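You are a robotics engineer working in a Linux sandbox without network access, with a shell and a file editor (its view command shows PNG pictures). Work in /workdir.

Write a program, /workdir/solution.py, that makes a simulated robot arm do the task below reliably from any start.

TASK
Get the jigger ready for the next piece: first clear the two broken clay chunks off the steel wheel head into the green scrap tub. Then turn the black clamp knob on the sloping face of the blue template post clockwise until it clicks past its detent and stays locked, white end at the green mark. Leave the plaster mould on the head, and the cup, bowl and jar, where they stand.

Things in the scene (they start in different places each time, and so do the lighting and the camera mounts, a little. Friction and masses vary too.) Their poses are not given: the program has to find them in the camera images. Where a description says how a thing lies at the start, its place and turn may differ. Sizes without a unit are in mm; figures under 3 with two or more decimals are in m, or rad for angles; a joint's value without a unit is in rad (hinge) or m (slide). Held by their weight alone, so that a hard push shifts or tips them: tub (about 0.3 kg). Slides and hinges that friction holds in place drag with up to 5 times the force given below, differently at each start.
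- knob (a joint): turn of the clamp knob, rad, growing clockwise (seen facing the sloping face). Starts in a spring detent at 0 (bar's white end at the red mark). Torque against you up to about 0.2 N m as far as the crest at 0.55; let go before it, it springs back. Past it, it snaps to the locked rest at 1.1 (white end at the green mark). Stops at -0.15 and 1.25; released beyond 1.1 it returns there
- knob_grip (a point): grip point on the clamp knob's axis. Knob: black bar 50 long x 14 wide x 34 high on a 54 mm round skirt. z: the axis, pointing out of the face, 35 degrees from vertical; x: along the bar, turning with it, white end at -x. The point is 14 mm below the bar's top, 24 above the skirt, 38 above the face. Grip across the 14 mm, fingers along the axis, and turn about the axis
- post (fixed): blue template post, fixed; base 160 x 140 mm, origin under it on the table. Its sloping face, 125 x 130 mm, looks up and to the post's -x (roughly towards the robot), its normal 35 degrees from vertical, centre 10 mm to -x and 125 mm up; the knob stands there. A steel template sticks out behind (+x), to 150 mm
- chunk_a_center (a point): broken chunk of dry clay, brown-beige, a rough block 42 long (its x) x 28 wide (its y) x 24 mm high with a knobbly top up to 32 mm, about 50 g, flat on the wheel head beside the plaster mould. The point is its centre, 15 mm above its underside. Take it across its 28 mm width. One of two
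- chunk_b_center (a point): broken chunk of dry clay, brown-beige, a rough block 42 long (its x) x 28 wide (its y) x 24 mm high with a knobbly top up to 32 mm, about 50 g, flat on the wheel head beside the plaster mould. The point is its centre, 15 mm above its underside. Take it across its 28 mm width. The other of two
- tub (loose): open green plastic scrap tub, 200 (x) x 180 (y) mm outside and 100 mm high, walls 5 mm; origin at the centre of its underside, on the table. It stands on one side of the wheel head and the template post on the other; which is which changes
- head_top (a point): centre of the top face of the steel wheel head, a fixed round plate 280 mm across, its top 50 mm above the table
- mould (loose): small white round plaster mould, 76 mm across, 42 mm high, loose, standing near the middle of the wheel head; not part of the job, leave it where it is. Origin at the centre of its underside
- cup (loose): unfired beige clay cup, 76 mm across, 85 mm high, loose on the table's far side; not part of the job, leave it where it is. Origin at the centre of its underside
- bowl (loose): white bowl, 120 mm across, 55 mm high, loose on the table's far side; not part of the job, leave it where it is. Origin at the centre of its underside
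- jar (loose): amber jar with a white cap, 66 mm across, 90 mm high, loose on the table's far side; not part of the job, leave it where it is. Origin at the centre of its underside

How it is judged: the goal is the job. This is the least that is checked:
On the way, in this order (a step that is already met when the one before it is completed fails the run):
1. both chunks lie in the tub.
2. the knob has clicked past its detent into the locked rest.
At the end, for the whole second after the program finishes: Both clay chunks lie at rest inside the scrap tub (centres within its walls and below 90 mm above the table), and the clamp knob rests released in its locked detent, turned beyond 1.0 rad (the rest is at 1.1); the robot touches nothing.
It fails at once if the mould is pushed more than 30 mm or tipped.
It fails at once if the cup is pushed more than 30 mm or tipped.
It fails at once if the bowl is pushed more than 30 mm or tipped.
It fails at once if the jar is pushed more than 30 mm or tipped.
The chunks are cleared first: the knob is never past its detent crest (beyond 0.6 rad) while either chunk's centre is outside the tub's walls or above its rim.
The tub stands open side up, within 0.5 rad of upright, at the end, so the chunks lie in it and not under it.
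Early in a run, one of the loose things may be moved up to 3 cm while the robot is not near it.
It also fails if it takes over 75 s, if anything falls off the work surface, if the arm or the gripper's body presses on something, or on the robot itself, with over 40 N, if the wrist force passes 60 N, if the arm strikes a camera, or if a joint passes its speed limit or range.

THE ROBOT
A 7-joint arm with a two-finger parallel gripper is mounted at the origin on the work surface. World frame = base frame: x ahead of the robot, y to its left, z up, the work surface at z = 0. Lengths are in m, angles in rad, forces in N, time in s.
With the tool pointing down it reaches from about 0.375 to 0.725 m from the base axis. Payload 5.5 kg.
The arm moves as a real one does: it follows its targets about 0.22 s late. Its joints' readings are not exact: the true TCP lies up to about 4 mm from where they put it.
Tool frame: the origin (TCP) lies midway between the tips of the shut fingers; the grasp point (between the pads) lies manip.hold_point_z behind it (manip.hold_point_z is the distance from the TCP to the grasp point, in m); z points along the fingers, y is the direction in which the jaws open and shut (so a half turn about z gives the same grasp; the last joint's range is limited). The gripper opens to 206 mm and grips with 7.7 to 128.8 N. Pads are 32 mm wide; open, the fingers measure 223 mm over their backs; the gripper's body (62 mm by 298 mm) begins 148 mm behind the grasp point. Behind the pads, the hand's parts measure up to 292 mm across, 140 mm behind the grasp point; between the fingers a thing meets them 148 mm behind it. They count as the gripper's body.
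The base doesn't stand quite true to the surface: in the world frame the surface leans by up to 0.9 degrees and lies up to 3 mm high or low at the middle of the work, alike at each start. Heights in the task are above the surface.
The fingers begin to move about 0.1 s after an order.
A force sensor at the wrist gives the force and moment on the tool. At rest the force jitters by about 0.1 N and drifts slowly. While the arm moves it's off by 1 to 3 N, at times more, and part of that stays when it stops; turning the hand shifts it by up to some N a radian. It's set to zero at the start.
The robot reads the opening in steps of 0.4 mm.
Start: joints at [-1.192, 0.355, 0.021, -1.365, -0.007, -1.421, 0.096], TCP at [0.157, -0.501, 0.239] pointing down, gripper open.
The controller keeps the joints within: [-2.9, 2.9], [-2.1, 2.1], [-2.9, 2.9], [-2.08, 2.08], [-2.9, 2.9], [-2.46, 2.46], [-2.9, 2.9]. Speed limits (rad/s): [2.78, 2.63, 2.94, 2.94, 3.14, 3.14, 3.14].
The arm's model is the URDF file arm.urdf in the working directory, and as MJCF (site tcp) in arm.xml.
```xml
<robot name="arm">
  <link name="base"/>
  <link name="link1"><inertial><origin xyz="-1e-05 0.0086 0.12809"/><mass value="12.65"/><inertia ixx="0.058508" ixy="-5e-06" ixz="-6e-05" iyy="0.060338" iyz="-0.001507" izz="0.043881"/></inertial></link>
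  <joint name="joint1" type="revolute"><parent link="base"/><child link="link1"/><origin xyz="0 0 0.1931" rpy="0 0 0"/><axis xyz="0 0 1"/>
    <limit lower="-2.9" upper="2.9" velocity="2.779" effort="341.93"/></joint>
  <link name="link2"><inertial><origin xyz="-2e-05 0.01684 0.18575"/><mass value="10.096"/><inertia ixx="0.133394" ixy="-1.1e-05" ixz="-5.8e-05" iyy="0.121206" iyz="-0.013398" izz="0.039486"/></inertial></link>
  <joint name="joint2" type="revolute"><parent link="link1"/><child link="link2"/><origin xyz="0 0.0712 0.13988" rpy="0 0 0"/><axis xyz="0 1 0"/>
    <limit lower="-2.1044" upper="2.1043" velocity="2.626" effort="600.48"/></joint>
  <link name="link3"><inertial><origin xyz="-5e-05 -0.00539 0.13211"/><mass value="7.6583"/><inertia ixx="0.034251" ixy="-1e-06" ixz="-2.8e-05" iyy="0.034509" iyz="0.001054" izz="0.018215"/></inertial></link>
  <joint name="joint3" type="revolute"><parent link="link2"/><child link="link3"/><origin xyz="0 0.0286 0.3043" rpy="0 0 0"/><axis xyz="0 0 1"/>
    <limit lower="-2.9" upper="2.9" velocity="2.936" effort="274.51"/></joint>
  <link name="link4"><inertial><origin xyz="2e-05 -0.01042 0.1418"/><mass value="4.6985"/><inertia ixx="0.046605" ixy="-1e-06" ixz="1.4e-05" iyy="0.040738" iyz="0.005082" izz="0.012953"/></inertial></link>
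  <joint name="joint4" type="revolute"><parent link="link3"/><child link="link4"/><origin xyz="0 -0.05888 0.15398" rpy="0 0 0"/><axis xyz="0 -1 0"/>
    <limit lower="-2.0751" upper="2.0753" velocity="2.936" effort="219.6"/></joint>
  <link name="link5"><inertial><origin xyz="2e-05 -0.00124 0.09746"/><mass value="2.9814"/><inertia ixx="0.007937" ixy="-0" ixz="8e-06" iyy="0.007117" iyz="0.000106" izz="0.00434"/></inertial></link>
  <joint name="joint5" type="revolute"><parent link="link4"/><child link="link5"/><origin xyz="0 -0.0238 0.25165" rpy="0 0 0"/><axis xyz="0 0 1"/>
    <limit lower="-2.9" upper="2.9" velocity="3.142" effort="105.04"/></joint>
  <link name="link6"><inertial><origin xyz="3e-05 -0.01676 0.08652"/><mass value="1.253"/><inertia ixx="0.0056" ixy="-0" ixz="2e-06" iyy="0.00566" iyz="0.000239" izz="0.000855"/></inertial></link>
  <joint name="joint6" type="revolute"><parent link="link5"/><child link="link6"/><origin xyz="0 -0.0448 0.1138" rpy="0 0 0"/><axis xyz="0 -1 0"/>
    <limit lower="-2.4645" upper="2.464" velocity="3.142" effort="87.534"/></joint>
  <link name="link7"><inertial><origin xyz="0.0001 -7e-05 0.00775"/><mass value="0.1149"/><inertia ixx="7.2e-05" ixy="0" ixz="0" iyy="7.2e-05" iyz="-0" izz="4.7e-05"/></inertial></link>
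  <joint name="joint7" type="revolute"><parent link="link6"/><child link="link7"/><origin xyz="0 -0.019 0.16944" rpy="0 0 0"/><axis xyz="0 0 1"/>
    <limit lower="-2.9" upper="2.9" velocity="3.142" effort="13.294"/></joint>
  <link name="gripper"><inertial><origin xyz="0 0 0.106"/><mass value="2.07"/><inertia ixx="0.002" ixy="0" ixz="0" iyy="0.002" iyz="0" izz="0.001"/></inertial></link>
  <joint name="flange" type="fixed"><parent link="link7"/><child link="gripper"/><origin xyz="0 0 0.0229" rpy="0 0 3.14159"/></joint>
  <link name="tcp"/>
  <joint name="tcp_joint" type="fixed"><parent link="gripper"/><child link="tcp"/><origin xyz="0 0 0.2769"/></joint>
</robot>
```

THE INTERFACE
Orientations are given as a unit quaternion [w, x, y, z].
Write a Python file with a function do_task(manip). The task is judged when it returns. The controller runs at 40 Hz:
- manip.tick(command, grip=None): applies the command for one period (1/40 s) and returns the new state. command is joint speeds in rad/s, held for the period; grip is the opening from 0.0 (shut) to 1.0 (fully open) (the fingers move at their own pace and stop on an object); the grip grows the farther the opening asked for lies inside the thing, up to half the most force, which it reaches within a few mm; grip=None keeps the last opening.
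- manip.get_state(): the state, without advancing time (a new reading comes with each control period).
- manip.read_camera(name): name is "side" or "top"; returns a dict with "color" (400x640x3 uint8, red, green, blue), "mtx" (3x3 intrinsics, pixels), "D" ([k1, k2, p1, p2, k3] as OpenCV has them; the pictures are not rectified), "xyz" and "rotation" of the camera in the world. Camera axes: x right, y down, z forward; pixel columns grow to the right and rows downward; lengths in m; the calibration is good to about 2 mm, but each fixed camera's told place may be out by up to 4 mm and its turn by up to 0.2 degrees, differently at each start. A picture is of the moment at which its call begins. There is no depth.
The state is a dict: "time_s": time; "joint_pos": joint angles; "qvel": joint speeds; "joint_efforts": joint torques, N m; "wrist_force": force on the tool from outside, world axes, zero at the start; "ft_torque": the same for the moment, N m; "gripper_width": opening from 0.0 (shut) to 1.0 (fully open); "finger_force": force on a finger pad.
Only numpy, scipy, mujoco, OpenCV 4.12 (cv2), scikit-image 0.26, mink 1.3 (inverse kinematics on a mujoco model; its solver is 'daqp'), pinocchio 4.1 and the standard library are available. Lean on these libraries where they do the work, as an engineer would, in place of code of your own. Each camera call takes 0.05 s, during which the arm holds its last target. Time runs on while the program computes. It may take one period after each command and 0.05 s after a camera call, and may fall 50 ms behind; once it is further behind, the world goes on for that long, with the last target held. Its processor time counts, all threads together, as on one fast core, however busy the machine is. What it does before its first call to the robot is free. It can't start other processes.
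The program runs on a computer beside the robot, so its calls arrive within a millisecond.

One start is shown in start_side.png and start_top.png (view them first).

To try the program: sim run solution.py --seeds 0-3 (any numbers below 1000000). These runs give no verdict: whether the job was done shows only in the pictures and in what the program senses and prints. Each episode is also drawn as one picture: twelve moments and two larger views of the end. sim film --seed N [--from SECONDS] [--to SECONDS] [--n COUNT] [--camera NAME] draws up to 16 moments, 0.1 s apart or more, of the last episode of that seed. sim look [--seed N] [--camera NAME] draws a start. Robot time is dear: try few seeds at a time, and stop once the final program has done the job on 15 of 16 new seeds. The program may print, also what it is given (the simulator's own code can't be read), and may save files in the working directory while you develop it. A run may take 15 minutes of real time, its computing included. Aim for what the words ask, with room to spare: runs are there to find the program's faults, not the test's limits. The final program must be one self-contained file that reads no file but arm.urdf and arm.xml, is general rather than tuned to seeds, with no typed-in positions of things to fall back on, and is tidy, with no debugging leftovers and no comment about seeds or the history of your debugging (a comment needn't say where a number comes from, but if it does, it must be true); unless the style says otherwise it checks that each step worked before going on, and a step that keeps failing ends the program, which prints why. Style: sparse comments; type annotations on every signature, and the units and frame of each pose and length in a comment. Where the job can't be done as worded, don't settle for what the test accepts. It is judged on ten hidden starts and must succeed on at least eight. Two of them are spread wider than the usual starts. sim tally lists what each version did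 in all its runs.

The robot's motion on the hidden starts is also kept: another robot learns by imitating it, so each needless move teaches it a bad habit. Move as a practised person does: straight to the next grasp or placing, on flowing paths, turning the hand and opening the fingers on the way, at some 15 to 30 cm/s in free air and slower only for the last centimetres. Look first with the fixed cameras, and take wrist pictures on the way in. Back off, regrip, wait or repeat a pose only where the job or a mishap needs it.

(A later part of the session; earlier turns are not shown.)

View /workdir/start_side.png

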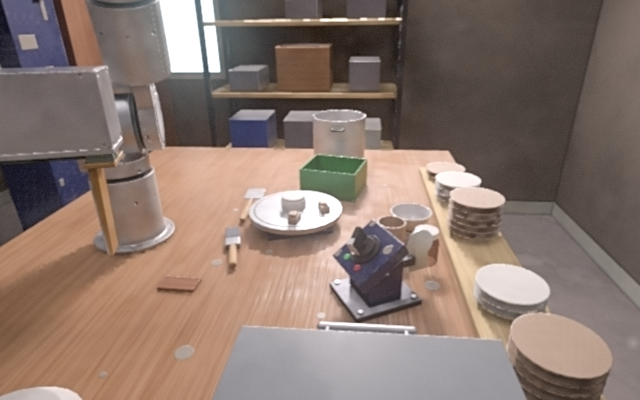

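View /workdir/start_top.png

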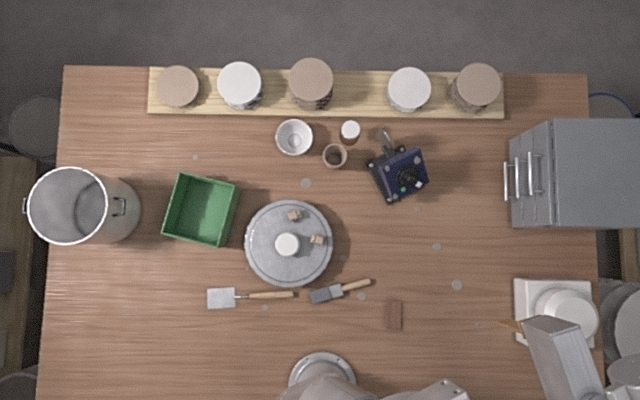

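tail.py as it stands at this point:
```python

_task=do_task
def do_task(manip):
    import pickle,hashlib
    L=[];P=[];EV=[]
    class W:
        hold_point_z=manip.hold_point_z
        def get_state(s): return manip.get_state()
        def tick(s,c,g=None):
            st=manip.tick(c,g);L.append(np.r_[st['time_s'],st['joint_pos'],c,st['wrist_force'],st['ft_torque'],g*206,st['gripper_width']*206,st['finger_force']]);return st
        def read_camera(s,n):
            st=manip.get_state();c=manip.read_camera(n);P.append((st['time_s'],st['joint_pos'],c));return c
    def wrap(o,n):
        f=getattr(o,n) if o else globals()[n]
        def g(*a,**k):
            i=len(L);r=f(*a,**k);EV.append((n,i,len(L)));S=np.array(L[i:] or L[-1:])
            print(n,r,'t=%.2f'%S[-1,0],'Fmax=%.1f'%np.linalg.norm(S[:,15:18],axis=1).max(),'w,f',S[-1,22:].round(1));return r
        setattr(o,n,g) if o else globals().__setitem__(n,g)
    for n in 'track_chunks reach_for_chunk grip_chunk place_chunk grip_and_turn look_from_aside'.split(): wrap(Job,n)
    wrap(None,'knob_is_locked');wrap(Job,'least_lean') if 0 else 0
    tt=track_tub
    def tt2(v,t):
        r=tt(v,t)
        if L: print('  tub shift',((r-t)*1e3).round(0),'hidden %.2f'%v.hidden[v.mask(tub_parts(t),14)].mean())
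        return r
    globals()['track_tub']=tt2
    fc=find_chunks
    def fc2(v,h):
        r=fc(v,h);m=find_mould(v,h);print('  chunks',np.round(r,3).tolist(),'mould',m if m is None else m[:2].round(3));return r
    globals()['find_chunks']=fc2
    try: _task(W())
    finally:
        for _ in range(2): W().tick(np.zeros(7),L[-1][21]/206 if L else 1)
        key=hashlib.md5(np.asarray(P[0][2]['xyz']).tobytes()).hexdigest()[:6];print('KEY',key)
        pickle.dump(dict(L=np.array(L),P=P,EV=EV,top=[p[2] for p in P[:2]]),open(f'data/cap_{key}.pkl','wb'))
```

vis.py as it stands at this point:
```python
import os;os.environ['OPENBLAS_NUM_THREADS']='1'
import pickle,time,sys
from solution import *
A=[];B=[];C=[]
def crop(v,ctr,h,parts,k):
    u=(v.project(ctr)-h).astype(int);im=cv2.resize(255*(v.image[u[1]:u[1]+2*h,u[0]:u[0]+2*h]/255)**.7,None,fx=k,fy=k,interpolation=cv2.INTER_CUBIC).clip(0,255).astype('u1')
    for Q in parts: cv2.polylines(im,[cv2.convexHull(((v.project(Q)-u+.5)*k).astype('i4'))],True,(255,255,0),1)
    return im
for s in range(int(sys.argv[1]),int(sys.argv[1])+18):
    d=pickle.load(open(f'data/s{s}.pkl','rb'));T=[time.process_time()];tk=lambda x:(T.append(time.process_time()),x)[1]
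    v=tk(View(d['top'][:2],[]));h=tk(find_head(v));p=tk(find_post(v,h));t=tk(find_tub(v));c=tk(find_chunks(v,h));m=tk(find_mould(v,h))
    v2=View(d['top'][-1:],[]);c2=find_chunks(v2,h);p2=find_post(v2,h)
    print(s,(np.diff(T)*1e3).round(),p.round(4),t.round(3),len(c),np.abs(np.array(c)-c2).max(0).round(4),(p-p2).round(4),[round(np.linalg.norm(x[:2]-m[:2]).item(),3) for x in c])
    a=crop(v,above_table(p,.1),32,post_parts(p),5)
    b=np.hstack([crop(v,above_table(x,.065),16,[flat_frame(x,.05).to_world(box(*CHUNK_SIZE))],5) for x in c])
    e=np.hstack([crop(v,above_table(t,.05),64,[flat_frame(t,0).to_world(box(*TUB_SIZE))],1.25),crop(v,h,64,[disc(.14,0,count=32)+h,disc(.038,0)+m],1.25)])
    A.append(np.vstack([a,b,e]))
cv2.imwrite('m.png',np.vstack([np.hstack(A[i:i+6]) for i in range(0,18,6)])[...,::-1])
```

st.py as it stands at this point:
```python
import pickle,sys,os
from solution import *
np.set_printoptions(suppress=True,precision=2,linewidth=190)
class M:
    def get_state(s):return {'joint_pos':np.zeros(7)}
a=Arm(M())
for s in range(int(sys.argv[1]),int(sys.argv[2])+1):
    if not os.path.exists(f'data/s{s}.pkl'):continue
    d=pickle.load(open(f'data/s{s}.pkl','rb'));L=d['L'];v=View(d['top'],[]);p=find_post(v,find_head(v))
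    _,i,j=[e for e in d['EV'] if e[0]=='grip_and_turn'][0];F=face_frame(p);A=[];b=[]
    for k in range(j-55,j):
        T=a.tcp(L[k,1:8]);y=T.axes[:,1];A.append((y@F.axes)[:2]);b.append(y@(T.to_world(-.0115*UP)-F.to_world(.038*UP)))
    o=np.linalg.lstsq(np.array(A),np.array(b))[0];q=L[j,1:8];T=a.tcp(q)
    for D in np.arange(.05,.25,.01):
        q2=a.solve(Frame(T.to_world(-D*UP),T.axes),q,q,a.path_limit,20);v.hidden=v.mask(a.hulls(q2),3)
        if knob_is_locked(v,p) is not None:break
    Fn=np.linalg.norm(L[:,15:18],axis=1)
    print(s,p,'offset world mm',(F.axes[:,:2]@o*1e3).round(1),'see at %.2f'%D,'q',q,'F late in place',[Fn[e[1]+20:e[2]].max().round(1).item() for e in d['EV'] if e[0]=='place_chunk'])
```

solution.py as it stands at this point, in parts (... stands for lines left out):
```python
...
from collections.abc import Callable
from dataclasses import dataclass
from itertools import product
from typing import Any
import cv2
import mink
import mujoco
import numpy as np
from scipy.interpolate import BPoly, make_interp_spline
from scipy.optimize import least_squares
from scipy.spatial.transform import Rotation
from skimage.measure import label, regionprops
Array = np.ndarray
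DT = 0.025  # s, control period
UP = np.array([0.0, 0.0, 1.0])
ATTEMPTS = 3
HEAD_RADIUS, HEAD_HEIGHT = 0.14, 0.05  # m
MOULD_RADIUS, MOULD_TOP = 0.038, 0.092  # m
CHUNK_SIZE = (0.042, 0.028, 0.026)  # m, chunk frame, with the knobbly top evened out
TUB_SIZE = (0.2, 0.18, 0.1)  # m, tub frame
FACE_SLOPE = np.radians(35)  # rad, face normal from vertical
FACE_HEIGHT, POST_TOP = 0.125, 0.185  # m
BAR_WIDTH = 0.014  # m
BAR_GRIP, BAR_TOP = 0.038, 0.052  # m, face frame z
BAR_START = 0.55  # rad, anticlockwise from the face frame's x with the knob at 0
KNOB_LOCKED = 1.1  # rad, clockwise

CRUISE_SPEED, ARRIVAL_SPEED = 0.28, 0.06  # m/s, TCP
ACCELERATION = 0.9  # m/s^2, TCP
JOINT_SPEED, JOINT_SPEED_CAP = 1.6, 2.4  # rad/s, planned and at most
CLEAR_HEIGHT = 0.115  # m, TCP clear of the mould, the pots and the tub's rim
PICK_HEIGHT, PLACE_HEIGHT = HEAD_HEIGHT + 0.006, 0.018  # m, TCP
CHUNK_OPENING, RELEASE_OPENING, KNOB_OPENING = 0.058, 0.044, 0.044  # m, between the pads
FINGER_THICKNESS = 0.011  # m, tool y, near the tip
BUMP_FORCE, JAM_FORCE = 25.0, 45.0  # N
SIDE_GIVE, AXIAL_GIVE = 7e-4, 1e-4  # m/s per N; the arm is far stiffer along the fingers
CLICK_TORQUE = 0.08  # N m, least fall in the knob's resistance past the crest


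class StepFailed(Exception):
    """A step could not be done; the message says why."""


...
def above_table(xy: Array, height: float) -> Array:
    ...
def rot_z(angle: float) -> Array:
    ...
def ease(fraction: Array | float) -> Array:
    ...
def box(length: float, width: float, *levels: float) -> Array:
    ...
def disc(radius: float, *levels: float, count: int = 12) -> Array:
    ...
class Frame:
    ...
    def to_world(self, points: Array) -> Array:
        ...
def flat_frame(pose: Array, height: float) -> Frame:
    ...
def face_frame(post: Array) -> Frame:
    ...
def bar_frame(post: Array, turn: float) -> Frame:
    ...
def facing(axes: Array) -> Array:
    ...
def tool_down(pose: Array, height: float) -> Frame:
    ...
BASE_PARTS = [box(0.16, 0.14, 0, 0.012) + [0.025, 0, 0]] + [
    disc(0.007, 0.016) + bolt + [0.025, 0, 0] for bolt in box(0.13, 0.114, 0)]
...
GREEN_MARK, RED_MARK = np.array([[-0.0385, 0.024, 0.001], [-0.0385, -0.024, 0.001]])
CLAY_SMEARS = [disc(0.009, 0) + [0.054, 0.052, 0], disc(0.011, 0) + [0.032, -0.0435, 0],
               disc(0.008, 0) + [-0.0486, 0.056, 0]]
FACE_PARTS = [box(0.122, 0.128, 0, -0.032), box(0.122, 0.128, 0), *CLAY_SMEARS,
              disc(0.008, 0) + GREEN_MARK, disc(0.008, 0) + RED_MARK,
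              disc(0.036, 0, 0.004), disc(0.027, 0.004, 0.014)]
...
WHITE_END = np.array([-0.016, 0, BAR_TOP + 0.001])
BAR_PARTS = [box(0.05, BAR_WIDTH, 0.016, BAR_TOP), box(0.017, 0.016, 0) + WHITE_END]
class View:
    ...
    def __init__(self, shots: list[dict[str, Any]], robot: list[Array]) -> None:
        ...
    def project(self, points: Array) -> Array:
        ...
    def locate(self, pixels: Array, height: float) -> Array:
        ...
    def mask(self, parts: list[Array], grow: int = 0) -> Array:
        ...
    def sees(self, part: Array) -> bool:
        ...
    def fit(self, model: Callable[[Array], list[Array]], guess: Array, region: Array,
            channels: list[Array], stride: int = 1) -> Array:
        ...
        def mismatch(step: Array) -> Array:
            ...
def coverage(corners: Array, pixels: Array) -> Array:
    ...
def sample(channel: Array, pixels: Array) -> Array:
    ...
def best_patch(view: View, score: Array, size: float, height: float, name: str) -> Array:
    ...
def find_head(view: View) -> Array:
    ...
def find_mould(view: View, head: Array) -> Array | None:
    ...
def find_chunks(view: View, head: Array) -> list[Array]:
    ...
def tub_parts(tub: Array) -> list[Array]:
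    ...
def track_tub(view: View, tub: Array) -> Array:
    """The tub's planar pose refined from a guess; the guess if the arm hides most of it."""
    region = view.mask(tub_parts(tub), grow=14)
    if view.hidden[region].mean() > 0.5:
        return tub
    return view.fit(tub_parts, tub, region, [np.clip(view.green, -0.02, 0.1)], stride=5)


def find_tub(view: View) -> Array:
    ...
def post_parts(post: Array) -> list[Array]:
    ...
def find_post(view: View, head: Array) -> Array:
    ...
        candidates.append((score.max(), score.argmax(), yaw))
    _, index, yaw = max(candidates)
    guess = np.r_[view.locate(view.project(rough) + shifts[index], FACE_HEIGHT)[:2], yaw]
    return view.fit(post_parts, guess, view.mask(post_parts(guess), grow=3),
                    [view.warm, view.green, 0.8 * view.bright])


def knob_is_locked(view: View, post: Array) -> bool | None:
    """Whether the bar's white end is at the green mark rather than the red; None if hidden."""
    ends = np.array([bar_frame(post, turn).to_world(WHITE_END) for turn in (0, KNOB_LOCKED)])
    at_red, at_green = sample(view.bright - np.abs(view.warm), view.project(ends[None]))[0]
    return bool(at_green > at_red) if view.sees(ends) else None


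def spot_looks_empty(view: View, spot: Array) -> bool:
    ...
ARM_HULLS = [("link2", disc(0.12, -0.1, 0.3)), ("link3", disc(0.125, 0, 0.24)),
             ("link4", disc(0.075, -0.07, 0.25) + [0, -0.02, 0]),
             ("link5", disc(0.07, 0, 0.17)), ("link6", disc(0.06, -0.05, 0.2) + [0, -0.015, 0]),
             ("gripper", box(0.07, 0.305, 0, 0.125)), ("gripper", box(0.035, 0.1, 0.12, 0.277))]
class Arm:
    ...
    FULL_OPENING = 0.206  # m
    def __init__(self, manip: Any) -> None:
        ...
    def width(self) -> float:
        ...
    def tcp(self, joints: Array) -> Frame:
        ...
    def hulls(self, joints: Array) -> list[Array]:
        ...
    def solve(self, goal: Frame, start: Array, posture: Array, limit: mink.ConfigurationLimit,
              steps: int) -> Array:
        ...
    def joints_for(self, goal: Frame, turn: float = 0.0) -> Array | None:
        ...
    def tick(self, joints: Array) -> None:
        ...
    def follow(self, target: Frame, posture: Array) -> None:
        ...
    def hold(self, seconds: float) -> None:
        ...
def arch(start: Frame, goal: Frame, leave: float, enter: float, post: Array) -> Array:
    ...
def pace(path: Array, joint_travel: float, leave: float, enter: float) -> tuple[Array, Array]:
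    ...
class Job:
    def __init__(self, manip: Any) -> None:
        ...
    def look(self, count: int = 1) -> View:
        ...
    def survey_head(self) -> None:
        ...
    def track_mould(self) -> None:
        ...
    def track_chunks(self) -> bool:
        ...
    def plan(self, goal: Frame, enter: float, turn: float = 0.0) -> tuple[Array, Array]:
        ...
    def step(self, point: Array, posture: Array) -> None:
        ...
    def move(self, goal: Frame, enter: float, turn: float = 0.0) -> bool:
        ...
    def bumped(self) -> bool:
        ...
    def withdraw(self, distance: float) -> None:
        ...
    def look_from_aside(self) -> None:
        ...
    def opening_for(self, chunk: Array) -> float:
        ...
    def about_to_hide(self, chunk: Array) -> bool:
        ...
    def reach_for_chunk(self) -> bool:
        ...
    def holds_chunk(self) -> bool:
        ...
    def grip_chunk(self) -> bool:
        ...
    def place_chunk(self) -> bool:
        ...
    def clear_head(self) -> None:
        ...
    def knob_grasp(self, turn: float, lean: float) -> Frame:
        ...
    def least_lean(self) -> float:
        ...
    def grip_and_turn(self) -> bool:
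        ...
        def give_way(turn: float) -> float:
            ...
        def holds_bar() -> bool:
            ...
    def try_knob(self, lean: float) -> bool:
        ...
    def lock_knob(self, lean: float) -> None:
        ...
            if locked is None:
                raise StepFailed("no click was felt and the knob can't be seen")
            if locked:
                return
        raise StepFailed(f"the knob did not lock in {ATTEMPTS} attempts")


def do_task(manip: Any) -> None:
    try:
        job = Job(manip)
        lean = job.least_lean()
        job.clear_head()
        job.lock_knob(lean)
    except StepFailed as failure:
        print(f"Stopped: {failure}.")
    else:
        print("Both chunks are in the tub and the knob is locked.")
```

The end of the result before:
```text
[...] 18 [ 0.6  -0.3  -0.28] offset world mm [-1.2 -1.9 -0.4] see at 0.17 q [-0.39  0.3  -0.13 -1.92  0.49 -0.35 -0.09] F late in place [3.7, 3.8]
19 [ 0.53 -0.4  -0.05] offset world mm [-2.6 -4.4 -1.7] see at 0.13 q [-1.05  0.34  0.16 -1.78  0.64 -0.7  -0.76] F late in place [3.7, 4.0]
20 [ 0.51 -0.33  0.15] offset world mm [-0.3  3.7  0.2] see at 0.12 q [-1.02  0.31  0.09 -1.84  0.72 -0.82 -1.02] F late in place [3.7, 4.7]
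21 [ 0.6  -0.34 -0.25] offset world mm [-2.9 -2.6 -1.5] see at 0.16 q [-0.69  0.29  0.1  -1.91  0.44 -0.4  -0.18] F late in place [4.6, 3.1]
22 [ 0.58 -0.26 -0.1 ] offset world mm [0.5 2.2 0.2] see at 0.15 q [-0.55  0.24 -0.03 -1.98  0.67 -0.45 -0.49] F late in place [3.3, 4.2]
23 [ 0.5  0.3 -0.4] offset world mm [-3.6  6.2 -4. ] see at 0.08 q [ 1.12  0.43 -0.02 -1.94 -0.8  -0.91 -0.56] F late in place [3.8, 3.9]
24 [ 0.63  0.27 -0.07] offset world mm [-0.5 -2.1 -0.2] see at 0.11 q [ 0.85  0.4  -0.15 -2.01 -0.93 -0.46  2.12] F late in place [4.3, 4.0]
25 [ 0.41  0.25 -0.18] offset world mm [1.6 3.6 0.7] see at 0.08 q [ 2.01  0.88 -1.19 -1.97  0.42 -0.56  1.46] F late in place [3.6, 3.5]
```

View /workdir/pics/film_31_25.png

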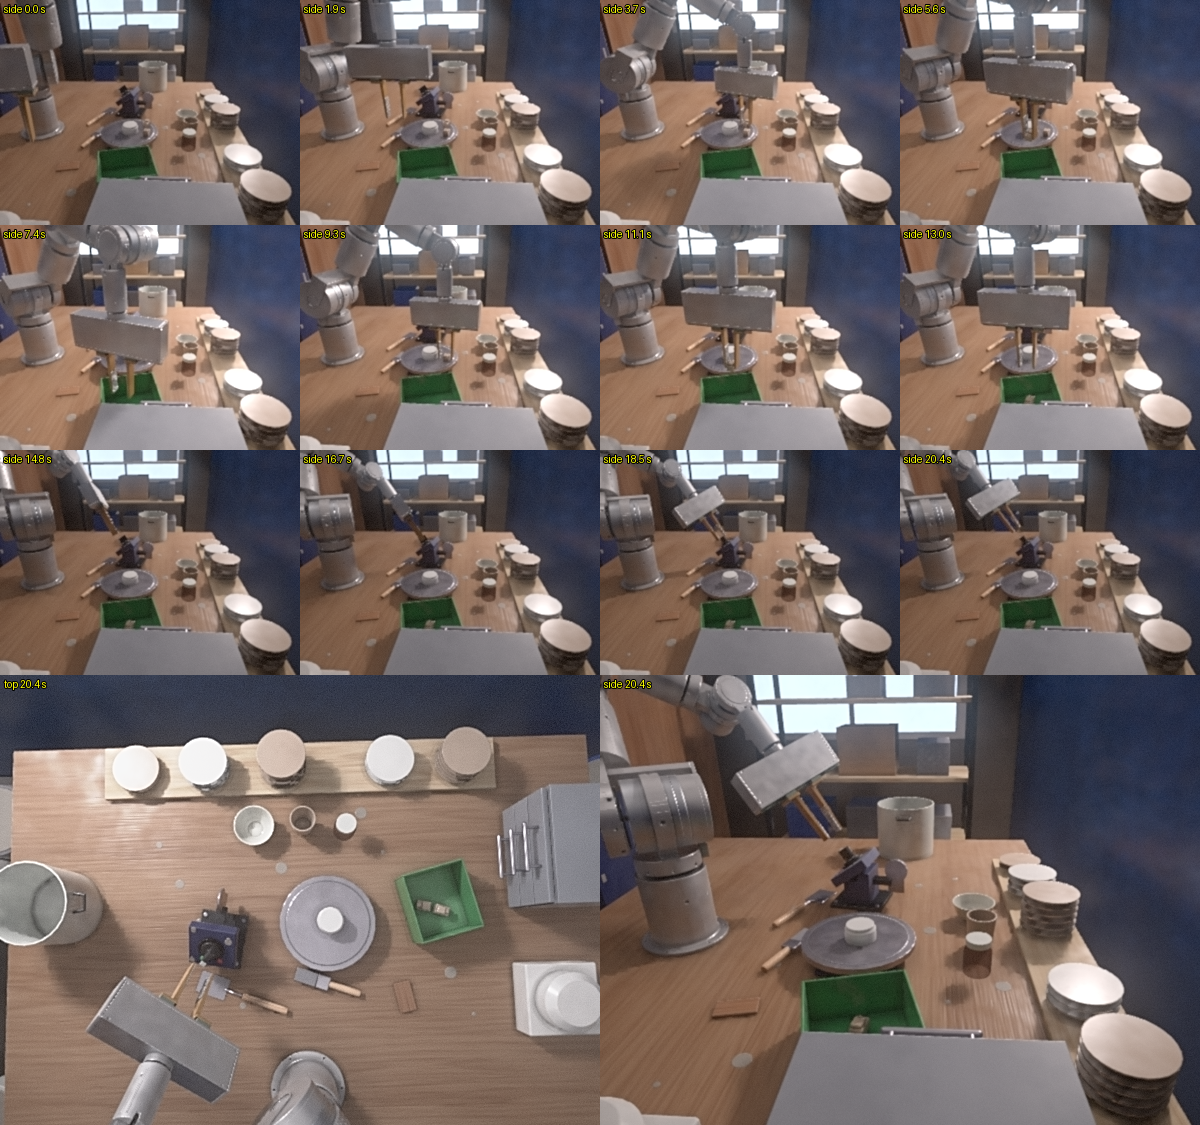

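```bash
cd /workdir; python - <<'E'
s=open('solution.py').read()
def rep(a,b):
    global s
    assert s.count(a)==1,a
    s=s.replace(a,b)
rep("7e-4, 1e-4","4.5e-4, 1e-4")
rep('''def knob_is_locked(''','''def white_ends(post: Array) -> Array:
    """The bar's white end (m, world) with the knob at 0 and with it locked."""
    return np.array([bar_frame(post, turn).to_world(WHITE_END) for turn in (0, KNOB_LOCKED)])


def knob_is_locked(''')
rep("    ends = np.array([bar_frame(post, turn).to_world(WHITE_END) for turn in (0, KNOB_LOCKED)])\n","    ends = white_ends(post)\n")
rep("mean() > 0.5:","mean() > 0.65:")
s=s[:s.index('# The job')]+'''# The job

class Scene:
    """Where things are, kept up to date from the top camera."""

    def __init__(self, view: View, hand: Array) -> None:
        self.head = find_head(view)  # m, world
        self.mould = self.head  # m, world; only x and y count
        self.post = find_post(view, self.head)  # planar pose
        self.tub = find_tub(view)  # planar pose
        self.chunks: list[Array] = []  # planar poses of those still to clear, next one first
        self.placed: list[Array] = []  # planar poses of those set down in the tub
        self.survey_head(view, hand)

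    def survey_head(self, view: View, hand: Array) -> None:
        """List the chunks afresh, in the order of the shortest way from the hand (m, world)."""
        self.chunks = sorted(find_chunks(view, self.head),
                             key=lambda chunk: np.linalg.norm(chunk[:2] - hand[:2])
                             - np.linalg.norm(chunk[:2] - self.tub[:2]))
        if len(self.chunks) + len(self.placed) != 2:
            raise StepFailed(f"{len(self.chunks)} chunk(s) seen on the wheel head and "
                             f"{len(self.placed)} put in the tub, but there should be two in all")
        self.update_mould(view)

    def update_mould(self, view: View) -> None:
        mould = find_mould(view, self.head)
        if mould is not None:
            self.mould = mould

    def update_tub(self, view: View) -> Array:
        """Follow the tub; its shift as a planar pose without turn."""
        before, self.tub = self.tub, track_tub(view, self.tub)
        return (self.tub - before) * [1, 1, 0]

    def update_all(self, view: View) -> Array:
        """Follow the tub, mould and chunks; the change in the next chunk's planar pose."""
        self.update_tub(view)
        self.update_mould(view)
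        before = self.chunks[0]
        for seen in find_chunks(view, self.head):
            gaps = [np.linalg.norm(seen[:2] - chunk[:2]) for chunk in self.chunks]  # m
            index = int(np.argmin(gaps))
            turned = abs(np.sin(seen[2] - self.chunks[index][2])) > 0.3
            if gaps[index] < 0.05 and (gaps[index] > 0.003 or turned):
                self.chunks[index] = seen
        dx, dy, turn = self.chunks[0] - before
        return np.array([dx, dy, np.arctan(np.tan(turn))])

    def chunk_opening(self) -> float:
        """Opening (m) for coming down around the next chunk, narrower if the mould is close."""
        chunk = self.chunks[0]
        along, across, _ = np.abs((self.mould - above_table(chunk, 0)) @ rot_z(chunk[2]))
        clear_radius, past_pad = MOULD_RADIUS + 0.008, max(along - PAD_WIDTH / 2, 0.0)  # m
        if past_pad >= clear_radius:
            return CHUNK_OPENING
        room = across - np.sqrt(clear_radius ** 2 - past_pad ** 2) - FINGER_THICKNESS  # m, tool y
        return float(np.clip(2 * room, RELEASE_OPENING, CHUNK_OPENING))

    def free_spot(self) -> Array:
        """World x and y (m) in the tub: its far half first, then clear of chunk and walls."""
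        if not self.placed:
            return self.tub[:2] + [0, 0.028 * np.sign(self.tub[1] - self.head[1])]
        grid = np.mgrid[-0.06:0.06:31j, -0.06:0.06:31j].reshape(2, -1).T  # m, tub frame
        spots = self.tub[:2] + grid @ rot_z(self.tub[2])[:2, :2].T
        # The open fingers need more room along the world's x than the chunks do along y.
        free = np.linalg.norm((spots - self.placed[0][:2]) / [0.08, 0.058], axis=1) > 1
        to_wall = np.min(np.array(TUB_SIZE[:2]) / 2 - np.abs(grid), axis=1)  # m
        return spots[np.argmax(free * (to_wall - 0.5 * np.linalg.norm(grid, axis=1) + 0.1))]


@dataclass
class Watch:
    """A thing to look at once more on the way to it."""
    point: Array  # m, world
    update: Callable[[View], Array]  # gives the change in the goal's planar pose


class Job:
    def __init__(self, manip: Any) -> None:
        self.manip = manip
        self.arm = Arm(manip)
        self.view = self.look(2)
        self.scene = Scene(self.view, self.arm.tcp(self.arm.joints).origin)

    def look(self, count: int = 1) -> View:
        shots = [self.manip.read_camera("top") for _ in range(count)]
        return View(shots, self.arm.hulls(self.arm.state["joint_pos"]))

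    def would_hide(self, part: Array, shift: Array | float = 0.0) -> bool:
        """Whether the arm at its target, shifted (m, world), covers a convex part (m, world)."""
        arm = self.view.mask([hull + shift for hull in self.arm.hulls(self.arm.joints)], grow=5)
        return bool(arm[self.view.mask([part])].any())

    def step(self, point: Array, posture: Array) -> None:
        """One period toward a TCP point (m, world), the hand turned as in the posture (rad)."""
        self.arm.follow(Frame(point, self.arm.tcp(posture).axes), posture)

    def move(self, goal: Frame, enter: float, opening: Callable[[], float] | None = None,
             watch: Watch | None = None, turn: float = 0.0) -> bool:
        """Go to a TCP pose, the last `enter` m straight in; False if the hand met something.

        The fingers take `opening` (m) on the way; `turn` (rad) is kept free in the last joint.
        """
        arm = self.arm
        joints = arm.joints_for(goal, turn)
        if joints is None:
            raise StepFailed(f"the point {goal.origin.round(3)} is out of reach")
        start = arm.tcp(arm.joints)
        leave = max(CLEAR_HEIGHT - start.origin[2], 0.0)  # m
        points, turned = pace(arch(start, goal, leave, enter, self.scene.post),
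                              np.abs(joints - arm.joints).max(), 0.6 * leave, 0.6 * enter)
        postures = arm.joints + np.outer(turned, joints - arm.joints)
        descent = np.nonzero(points[:, 2] > TUB_SIZE[2])[0][-1]
        index = 0
        while index < len(points):
            if opening and points[index, 2] > CLEAR_HEIGHT:
                arm.opening = opening()
            if watch and index + 12 < descent and (
                    index + 20 >= descent or self.would_hide(disc(0.025, 0) + watch.point)):
                # The picture holds the target for two periods: lead by one, then catch up.
                self.step(points[index + 1], postures[index + 1])
                dx, dy, yaw = watch.update(self.look())
                index, watch = index + 3, None
                blend = ease((np.arange(len(points)) - index) / (descent - index))
                points += np.outer(blend, [dx, dy, 0])
                postures[:, 6] -= blend * yaw
            self.step(points[index], postures[index])
            index += 1
            if np.linalg.norm(arm.state["wrist_force"]) > BUMP_FORCE and index > 12:
                self.back_off()
                return False
        return True

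    def back_off(self) -> None:
        joints = np.array(self.arm.state["joint_pos"])
        relief = self.arm.tcp(joints).to_world(-0.015 * UP)  # m, world
        for _ in range(4):
            self.step(relief, joints)
        self.withdraw(0.05)

    def withdraw(self, distance: float) -> None:
        """Draw the hand back along the fingers by a distance (m)."""
        posture = self.arm.joints
        line = self.arm.tcp(posture).to_world(np.outer(np.linspace(0, -distance, 40), UP))
        for point in pace(line, 0.0, 0.0, 0.0)[0]:
            self.step(point, posture)

    def look_from_aside(self) -> View:
        """After a mishap: move out of the camera's way and take a fresh view."""
        head, tub = self.scene.head, self.scene.tub
        azimuth = np.arctan2(head[1], head[0]) + np.sign(tub[1] - head[1])
        aside = np.array([0.45 * np.cos(azimuth), 0.45 * np.sin(azimuth), np.pi / 2])  # planar pose
        if not self.move(tool_down(aside, 0.22), 0.0):
            raise StepFailed("the hand met something while moving out of the camera's way")
        self.arm.hold(0.3)
        return self.look(2)

    def holds_chunk(self) -> bool:
        return 0.022 < self.arm.width < 0.046 and self.arm.state["finger_force"] > 3.0

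    def pick_chunk(self) -> bool:
        arm, scene = self.arm, self.scene
        goal = tool_down(scene.chunks[0], PICK_HEIGHT)
        if not self.move(goal, CLEAR_HEIGHT - PICK_HEIGHT, scene.chunk_opening,
                         Watch(goal.origin, scene.update_all)):
            return False
        for opening in np.linspace(arm.opening, CHUNK_SIZE[1] - 0.004, 14):
            arm.opening = opening
            arm.hold(DT)
        for _ in range(16):
            arm.hold(DT)
            if self.holds_chunk() and arm.width < CHUNK_SIZE[1] + 0.002:
                break
        return self.holds_chunk()

    def place_chunk(self) -> bool:
        arm, scene = self.arm, self.scene
        # With its long body near the world's x, the hand stays clear of things beside the tub.
        jaws = arm.tcp(arm.joints).axes[:, 1]
        yaw = np.pi / 2 + np.clip(np.arctan2(jaws[1] * np.sign(jaws[0]), abs(jaws[0])), -0.3, 0.3)
        if not self.move(tool_down(np.r_[scene.free_spot(), yaw], PLACE_HEIGHT),
                         CLEAR_HEIGHT - PLACE_HEIGHT,
                         watch=Watch(above_table(scene.tub, TUB_SIZE[2]), scene.update_tub)):
            raise StepFailed("the hand met something on the way into the tub")
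        arm.hold(0.1)
        if not self.holds_chunk():
            return False
        arm.opening = max(RELEASE_OPENING, arm.width + 0.012)
        arm.hold(0.125)
        scene.chunks.pop(0)
        scene.placed.append(np.r_[arm.tcp(arm.joints).origin[:2], yaw])
        return True

    def clear_head(self) -> None:
        failures = 0
        while self.scene.chunks:
            if self.pick_chunk() and self.place_chunk():
                continue
            failures += 1
            if failures == ATTEMPTS:
                raise StepFailed(f"a chunk was missed or lost {ATTEMPTS} times")
            self.arm.opening = max(self.arm.opening, RELEASE_OPENING)
            view = self.look_from_aside()
            self.scene.survey_head(view, self.arm.tcp(self.arm.joints).origin)

    def knob_grasp(self, turn: float, lean: float) -> Frame:
        """TCP pose on the bar at a knob turn (rad), leaning (rad) upright in the pads' plane."""
        bar = bar_frame(self.scene.post, turn)
        axes = facing(bar.axes @ Rotation.from_euler("y", lean).as_matrix())
        return Frame(bar.to_world(BAR_GRIP * UP) + self.manip.hold_point_z * axes[:, 2], axes)

    def least_lean(self) -> float:
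        """Lean (rad) off the knob's axis: none unless the post is too close for the elbow."""
        for lean in (0.0, 0.1, 0.2, 0.3, 0.4):
            ends = (self.arm.joints_for(self.knob_grasp(turn, lean)) for turn in (0, KNOB_LOCKED))
            if all(joints is not None and abs(joints[2]) < 1.4 for joints in ends):
                return lean
        raise StepFailed("the knob is out of reach")

    def try_knob(self, lean: float) -> bool:
        """One go at the knob, ending with it in view; whether the click was felt."""
        arm, scene = self.arm, self.scene
        if not self.move(self.knob_grasp(0.0, lean), 0.055, lambda: KNOB_OPENING, turn=KNOB_LOCKED):
            return False
        view = self.look()
        if any(spot_looks_empty(view, above_table(spot, PLACE_HEIGHT)) for spot in scene.placed):
            self.withdraw(0.07)
            raise StepFailed("a chunk does not show in the tub, so the knob was left alone")
        arm.hold(0.1)
        hand = KnobGrip(arm, face_frame(scene.post).axes[:, 2])
        clicked = hand.close() and hand.turn()
        arm.opening = KNOB_OPENING
        arm.hold(0.15)
        back = -arm.tcp(arm.joints).axes[:, 2]
        self.withdraw(next((distance for distance in np.arange(0.08, 0.19, 0.02)
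                            if not self.would_hide(white_ends(scene.post), distance * back)), 0.2))
        arm.hold(0.2)
        return clicked

    def lock_knob(self, lean: float) -> None:
        for _ in range(ATTEMPTS):
            if self.try_knob(lean) and knob_is_locked(self.look(), self.scene.post) is not False:
                return
            locked = knob_is_locked(self.look_from_aside(), self.scene.post)
            if locked is None:
                raise StepFailed("the knob can't be seen to confirm that it is locked")
            if locked:
                return
        raise StepFailed(f"the knob did not lock in {ATTEMPTS} attempts")


'''+s[s.index('def do_task'):]
rep('''# The job
''','''class KnobGrip:
    """Closes on the bar and turns it while the hand gives way to the forces on it."""

    def __init__(self, arm: Arm, axis: Array) -> None:
        self.arm = arm
        self.axis = axis  # unit vector out of the face, world
        self.start = arm.tcp(arm.joints)
        self.pivot = self.start.to_world(-arm.manip.hold_point_z * UP)  # m, world
        self.rest_force = np.array(arm.state["wrist_force"])

    def step(self, angle: float = 0.0, give_way: bool = True) -> Array:
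        """One period with the hand turned clockwise by an angle (rad); force (N, tool frame)."""
        arm = self.arm
        axes = Rotation.from_rotvec(-angle * self.axis).as_matrix() @ self.start.axes
        arm.follow(Frame(self.pivot + arm.manip.hold_point_z * axes[:, 2], axes), arm.joints)
        force = (arm.state["wrist_force"] - self.rest_force) @ axes
        if give_way:
            excess = force - np.clip(force, -1.0, 1.0)
            self.pivot = self.pivot + DT * axes @ (excess * [SIDE_GIVE, SIDE_GIVE, AXIAL_GIVE])
        return force

    def holds_bar(self) -> bool:
        return abs(self.arm.width - BAR_WIDTH) < 0.002 and self.arm.state["finger_force"] > 3.0

    def centre(self, side: float) -> None:
        """One pad has touched: shift the hand by half the gap left, to one side along tool y."""
        shift = side * max(self.arm.width - BAR_WIDTH, 0.0) / 2 * self.start.axes[:, 1]  # m, world
        for share in np.diff(ease(np.arange(13) / 5)):
            self.pivot = self.pivot + share * shift
            self.step(give_way=False)

    def close(self) -> bool:
        arm = self.arm
        # A light grip lets the pads slip along the axis before the wrist force grows.
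        squeeze = BAR_WIDTH - 0.0002  # m
        centred = False
        for _ in range(round(5.0 / DT)):
            side_force = self.step(give_way=centred)[1]
            if not centred and abs(side_force) > 1.5 and arm.state["finger_force"] > 0.5:
                self.centre(np.sign(side_force))
                centred = True
                continue
            free_speed = 0.08 if arm.opening > BAR_WIDTH + 0.02 and not centred else 0.022  # m/s
            speed = np.interp(abs(side_force), [2.0, 9.0], [free_speed, 0.0])
            arm.opening = max(arm.opening - speed * DT, squeeze)
            if arm.opening == squeeze and self.holds_bar():
                return True
        return False

    def turn(self) -> bool:
        """Turn to the locked rest; whether the resistance fell away as at the click."""
        arm = self.arm
        resistance = []  # N m, about the fingers
        for fraction in np.arange(DT, TURN_TIME + 0.15, DT) / TURN_TIME:
            if np.linalg.norm(self.step((KNOB_LOCKED + 0.02) * ease(fraction))) > JAM_FORCE:
                return False
            resistance.append(-arm.tcp(arm.joints).axes[:, 2] @ arm.state["ft_torque"])
        peak = int(np.argmax(resistance[:2 * len(resistance) // 3]))
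        return self.holds_bar() and resistance[peak] - min(resistance[peak:]) > CLICK_TORQUE


# The job
''')
rep("CLICK_TORQUE = ","TURN_TIME = 1.4  # s\nCLICK_TORQUE = ")
rep("FINGER_THICKNESS = 0.011  # m, tool y, near the tip","PAD_WIDTH, FINGER_THICKNESS = 0.032, 0.011  # m, tool x and y, near the tip")
rep("25.0, 45.0","25.0, 50.0")
open('solution.py','w').write(s)
t=open('tail.py').read().replace("'track_chunks reach_for_chunk grip_chunk place_chunk grip_and_turn look_from_aside'.split(): wrap(Job,n)","'pick_chunk place_chunk back_off'.split(): wrap(Job,n)\n    for n in ('centre','close','turn'): wrap(KnobGrip,n)")
open('tail.py','w').write(t)
E
sed -i "s/=='grip_and_turn'/=='turn'/" st.py
cat > kin.py <<'E'
import os;os.environ['OPENBLAS_NUM_THREADS']='1'
import pickle,sys,time,solution as S
from solution import *
np.set_printoptions(suppress=True,precision=2,linewidth=220)
V=View(pickle.load(open('data/s0.pkl','rb'))['top'][:1],[])
class M:
    hold_point_z=.0115
    def __init__(s):s.q=np.array([-1.192,.355,.021,-1.365,-.007,-1.421,.096]);s.g=1;s.L=[];s.obj=.028
    def get_state(s):return dict(joint_pos=s.q.copy(),wrist_force=np.zeros(3),ft_torque=np.zeros(3),gripper_width=max(s.g,s.obj/.206),finger_force=10.*(s.g*.206<s.obj))
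    def tick(s,c,g):s.q=s.q+c*DT;s.g=g;s.L.append(np.r_[s.q,c,g*.206]);return s.get_state()
S.spot_looks_empty=lambda *a:False;S.knob_is_locked=lambda *a:True;S.CLICK_TORQUE=-1;S.Watch=lambda *a:None;Job.look=lambda *a:V
def run(k):
    r=np.random.default_rng(k);U=r.uniform;sd=r.choice([-1,1]);m=M();j=Job.__new__(Job);j.manip=m;a=j.arm=Arm(m);j.view=V;sc=j.scene=Scene.__new__(Scene)
    sc.head=sc.mould=np.array([U(.44,.66),U(-.13,.13),.05]);sc.post=np.array([U(.4,.65),sd*U(max(.2,sd*sc.head[1]+.24),.43),U(-.7,.7)]);sc.tub=np.array([U(.38,.64),-sd*U(max(.2,-sd*sc.head[1]+.25),.44),U(-.5,.5)])
    t=U(0,6.3);sc.chunks=[np.r_[sc.head[:2]+.1*np.array([np.cos(x),np.sin(x)]),U(-2,2)] for x in(t,t+U(1,5))];sc.placed=[]
    E=[];f=a.follow
    def fo(t,p): f(t,p);E.append(np.linalg.norm(a.tcp(a.joints).origin-t.origin))
    a.follow=fo;rc=np.hypot(*np.array(sc.chunks)[:,:2].T)
    try: lean=j.least_lean();j.clear_head();n=len(m.L);m.obj=.014;j.lock_knob(lean)
    except StepFailed as e: return f'{k} FAIL {e} {sc.post} {rc}'
    L=np.array(m.L);F=face_frame(sc.post);cl=[];sb=[]
    for l in L[::2]:
        T=a.tcp(l[:7]);P=(T.to_world(box(.032,l[14]+.02,0,-.03,-.06))-F.origin)@F.axes
        cl.append(np.linalg.norm(np.maximum(np.abs(P-[0,0,-.04])-[.0625,.065,.04],0),axis=1).min())
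        B=T.to_world(np.array([[x,y,z] for x in(-.031,.031) for y in(-.149,0,.149) for z in(-.16,-.277)]));D=a.config.data
        p2,p3=D.body('link2').xpos,D.body('link3').xpos;C=np.vstack([np.linspace([0,0,0],[0,0,.34],8),np.linspace(p2,p3,8)])
        sb.append(np.linalg.norm(B[:,None]-C,axis=2).min())
    acc=np.abs(np.diff(L[:,7:14],axis=0)).max()/DT;v=np.abs(L[:,7:14]).max()
    bad=lean>0 or max(E)>.002 or v>2 or acc>20 or min(cl)<.018 or min(sb)<.17
    return f'{k} post {sc.post} rc {rc} lean {lean} err {max(E)*1e3:.1f} v {v:.1f} acc {acc:.0f}@{np.abs(np.diff(L[:,7:14],axis=0)).max(1).argmax()}/{n}/{len(L)} post {min(cl):.3f} self {min(sb):.2f} q {L[-60,:7]}' if bad else ''
if __name__=='__main__':
    from multiprocessing import Pool
    for x in Pool(4).map(run,range(120)):
        if x:print(x)
E
time python kin.py
```

```text
0 post [0.4  0.39 0.58] rc [0.61 0.46] lean 0.0 err 53.6 v 2.4 acc 107@527/427/746 post 0.026 self 0.23 q [ 1.87  0.65 -1.17 -2.    1.07 -0.42  0.04]
2 post [0.42 0.39 0.32] rc [0.45 0.58] lean 0.0 err 3.3 v 2.4 acc 36@552/466/750 post 0.026 self 0.25 q [ 1.94  0.7  -1.04 -1.97  0.47 -0.34  0.94]
7 post [0.46 0.35 0.52] rc [0.55 0.68] lean 0.0 err 43.0 v 2.4 acc 141@631/547/853 post 0.026 self 0.25 q [ 1.66  0.56 -1.05 -1.99  0.99 -0.37  0.02]
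13 post [0.47 0.33 0.63] rc [0.73 0.6 ] lean 0.0 err 14.9 v 2.4 acc 46@601/505/788 post 0.026 self 0.28 q [ 1.47  0.47 -0.98 -2.    1.07 -0.42 -0.31]
18 post [0.42 0.42 0.09] rc [0.67 0.5 ] lean 0.0 err 0.8 v 1.9 acc 29@628/497/815 post 0.026 self 0.30 q [ 1.62  0.44 -0.4  -2.01 -0.73 -0.6   2.27]
19 post [0.42 0.27 0.31] rc [0.74 0.61] lean 0.2 err 1.7 v 2.4 acc 74@715/444/748 post 0.023 self 0.23 q [ 1.64  0.35 -0.99 -2.05  0.46 -0.48  0.61]
28 post [ 0.41  0.32 -0.24] rc [0.66 0.71] lean 0.0 err 0.4 v 1.8 acc 23@684/560/876 post 0.026 self 0.27 q [ 1.73  0.47 -0.52 -2.01 -0.57 -0.75  2.43]
32 post [0.48 0.36 0.66] rc [0.47 0.62] lean 0.0 err 1.9 v 2.4 acc 86@742/452/765 post 0.026 self 0.25 q [ 1.33  0.39 -0.73 -1.99  0.79 -0.32 -0.07]
39 post [0.48 0.33 0.41] rc [0.54 0.52] lean 0.0 err 31.3 v 2.4 acc 105@526/439/740 post 0.026 self 0.21 q [ 1.67  0.59 -1.03 -1.98  0.82 -0.33  0.3 ]
40 post [0.41 0.41 0.59] rc [0.58 0.7 ] lean 0.0 err 27.0 v 2.4 acc 69@597/494/795 post 0.026 self 0.24 q [ 1.82  0.58 -1.02 -1.98  0.85 -0.33  0.24]
50 post [0.64 0.29 0.21] rc [0.62 0.72] lean 0.0 err 0.8 v 1.6 acc 23@681/567/870 post 0.026 self 0.35 q [ 0.86  0.42 -0.27 -1.98 -0.61 -0.23  1.57]
51 post [ 0.46 -0.4  -0.4 ] rc [0.41 0.52] lean 0.0 err 0.6 v 1.7 acc 23@609/478/802 post 0.026 self 0.23 q [-0.8   0.21 -0.12 -2.01  0.72 -0.48  2.63]
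52 post [0.4  0.35 0.66] rc [0.66 0.53] lean 0.1 err 28.7 v 2.4 acc 104@510/422/711 post 0.025 self 0.26 q [ 1.64  0.47 -1.07 -1.99  0.95 -0.54 -0.13]
55 post [0.46 0.31 0.35] rc [0.54 0.71] lean 0.0 err 29.8 v 2.4 acc 101@560/461/771 post 0.026 self 0.22 q [ 1.77  0.7  -1.2  -1.99  1.04 -0.43  0.18]
56 post [ 0.58 -0.33 -0.37] rc [0.49 0.39] lean 0.0 err 0.5 v 1.4 acc 21@580/459/777 post 0.026 self 0.24 q [-0.44  0.27 -0.07 -1.99  0.34 -0.3   0.14]
57 post [ 0.49 -0.29 -0.48] rc [0.52 0.47] lean 0.0 err 39.3 v 2.4 acc 97@592/492/810 post 0.026 self 0.28 q [ 0.27  0.43 -0.97 -2.    1.06 -0.45 -0.37]
63 post [ 0.53 -0.34 -0.46] rc [0.76 0.56] lean 0.0 err 0.9 v 1.7 acc 23@582/499/800 post 0.026 self 0.32 q [-0.25  0.28 -0.37 -1.99  0.57 -0.32 -0.03]
66 post [0.56 0.31 0.49] rc [0.7  0.53] lean 0.0 err 2.6 v 2.4 acc 20@524/449/754 post 0.026 self 0.22 q [ 1.08  0.38 -0.55 -1.97  0.48 -0.25  0.28]
75 post [0.57 0.42 0.35] rc [0.58 0.39] lean 0.0 err 0.9 v 1.7 acc 23@700/564/890 post 0.026 self 0.25 q [ 1.04  0.42 -0.22 -1.99 -0.79 -0.28  1.8 ]
79 post [ 0.41 -0.22 -0.52] rc [0.39 0.56] lean 0.3 err 0.3 v 2.3 acc 14@699/436/738 post 0.022 self 0.29 q [ 0.21  0.3  -0.92 -1.95  0.67 -0.77 -0.04]
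85 post [0.52 0.41 0.41] rc [0.45 0.57] lean 0.0 err 1.8 v 2.4 acc 20@528/453/766 post 0.026 self 0.24 q [ 1.42  0.5  -0.61 -1.96 -0.1  -0.22  1.18]
86 post [0.49 0.33 0.41] rc [0.44 0.4 ] lean 0.0 err 3.2 v 2.4 acc 40@572/481/768 post 0.026 self 0.24 q [ 1.58  0.55 -0.95 -1.98  0.74 -0.3   0.33]
89 post [0.4  0.37 0.56] rc [0.67 0.55] lean 0.1 err 18.8 v 2.4 acc 64@626/523/835 post 0.025 self 0.25 q [ 1.71  0.44 -0.95 -2.    0.64 -0.41  0.36]
91 post [0.47 0.41 0.57] rc [0.55 0.7 ] lean 0.0 err 26.9 v 2.4 acc 96@637/541/859 post 0.026 self 0.28 q [ 1.53  0.48 -0.73 -1.97  0.43 -0.24  0.55]
94 post [ 0.41 -0.28 -0.33] rc [0.71 0.53] lean 0.2 err 27.7 v 2.4 acc 72@615/505/822 post 0.023 self 0.24 q [-0.07  0.42 -0.95 -1.88  0.92 -0.9  -0.62]
96 post [0.52 0.35 0.26] rc [0.62 0.69] lean 0.0 err 3.9 v 2.4 acc 22@664/567/881 post 0.026 self 0.29 q [ 1.54  0.57 -0.79 -1.96  0.1  -0.26  1.14]
100 post [0.41 0.42 0.14] rc [0.61 0.67] lean 0.0 err 1.3 v 2.4 acc 34@648/507/834 post 0.026 self 0.29 q [ 1.76  0.49 -0.56 -2.   -0.6  -0.52 -0.99]
104 post [0.43 0.29 0.36] rc [0.66 0.69] lean 0.1 err 15.6 v 2.4 acc 57@546/447/749 post 0.025 self 0.22 q [ 1.73  0.55 -1.17 -2.02  0.86 -0.48  0.24]
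105 post [ 0.53 -0.38 -0.41] rc [0.64 0.72] lean 0.0 err 0.3 v 1.5 acc 20@658/539/853 post 0.026 self 0.30 q [-0.64  0.24 -0.05 -1.99  0.5  -0.35 -0.12]
108 post [ 0.49 -0.36 -0.59] rc [0.53 0.65] lean 0.0 err 29.8 v 2.4 acc 103@820/527/849 post 0.026 self 0.30 q [-0.02  0.35 -0.65 -1.99  0.69 -0.32 -0.02]
110 post [0.53 0.33 0.53] rc [0.47 0.65] lean 0.0 err 13.6 v 2.4 acc 96@825/531/834 post 0.026 self 0.26 q [ 1.24  0.4  -0.67 -1.98  0.61 -0.27  0.18]
112 post [ 0.4  -0.22 -0.  ] rc [0.61 0.71] lean 0.3 err 2.3 v 2.4 acc 65@608/486/791 post 0.022 self 0.21 q [-0.16  0.51 -0.92 -1.75  0.88 -1.18 -0.88]
117 post [ 0.49 -0.32 -0.28] rc [0.38 0.48] lean 0.0 err 0.8 v 1.8 acc 26@717/439/746 post 0.026 self 0.25 q [-0.48  0.23 -0.33 -2.01  0.81 -0.5   2.56]
118 post [ 0.45 -0.37 -0.65] rc [0.73 0.73] lean 0.0 err 31.9 v 2.4 acc 63@657/548/878 post 0.026 self 0.28 q [ 0.08  0.39 -0.84 -1.99  0.89 -0.37 -0.17]
119 post [ 0.44 -0.37 -0.67] rc [0.7  0.64] lean 0.0 err 38.6 v 2.4 acc 99@538/447/761 post 0.026 self 0.28 q [ 0.09  0.41 -0.91 -2.    0.98 -0.4  -0.27]

real	0m6.628s
user	0m22.846s
sys	0m0.214s
```

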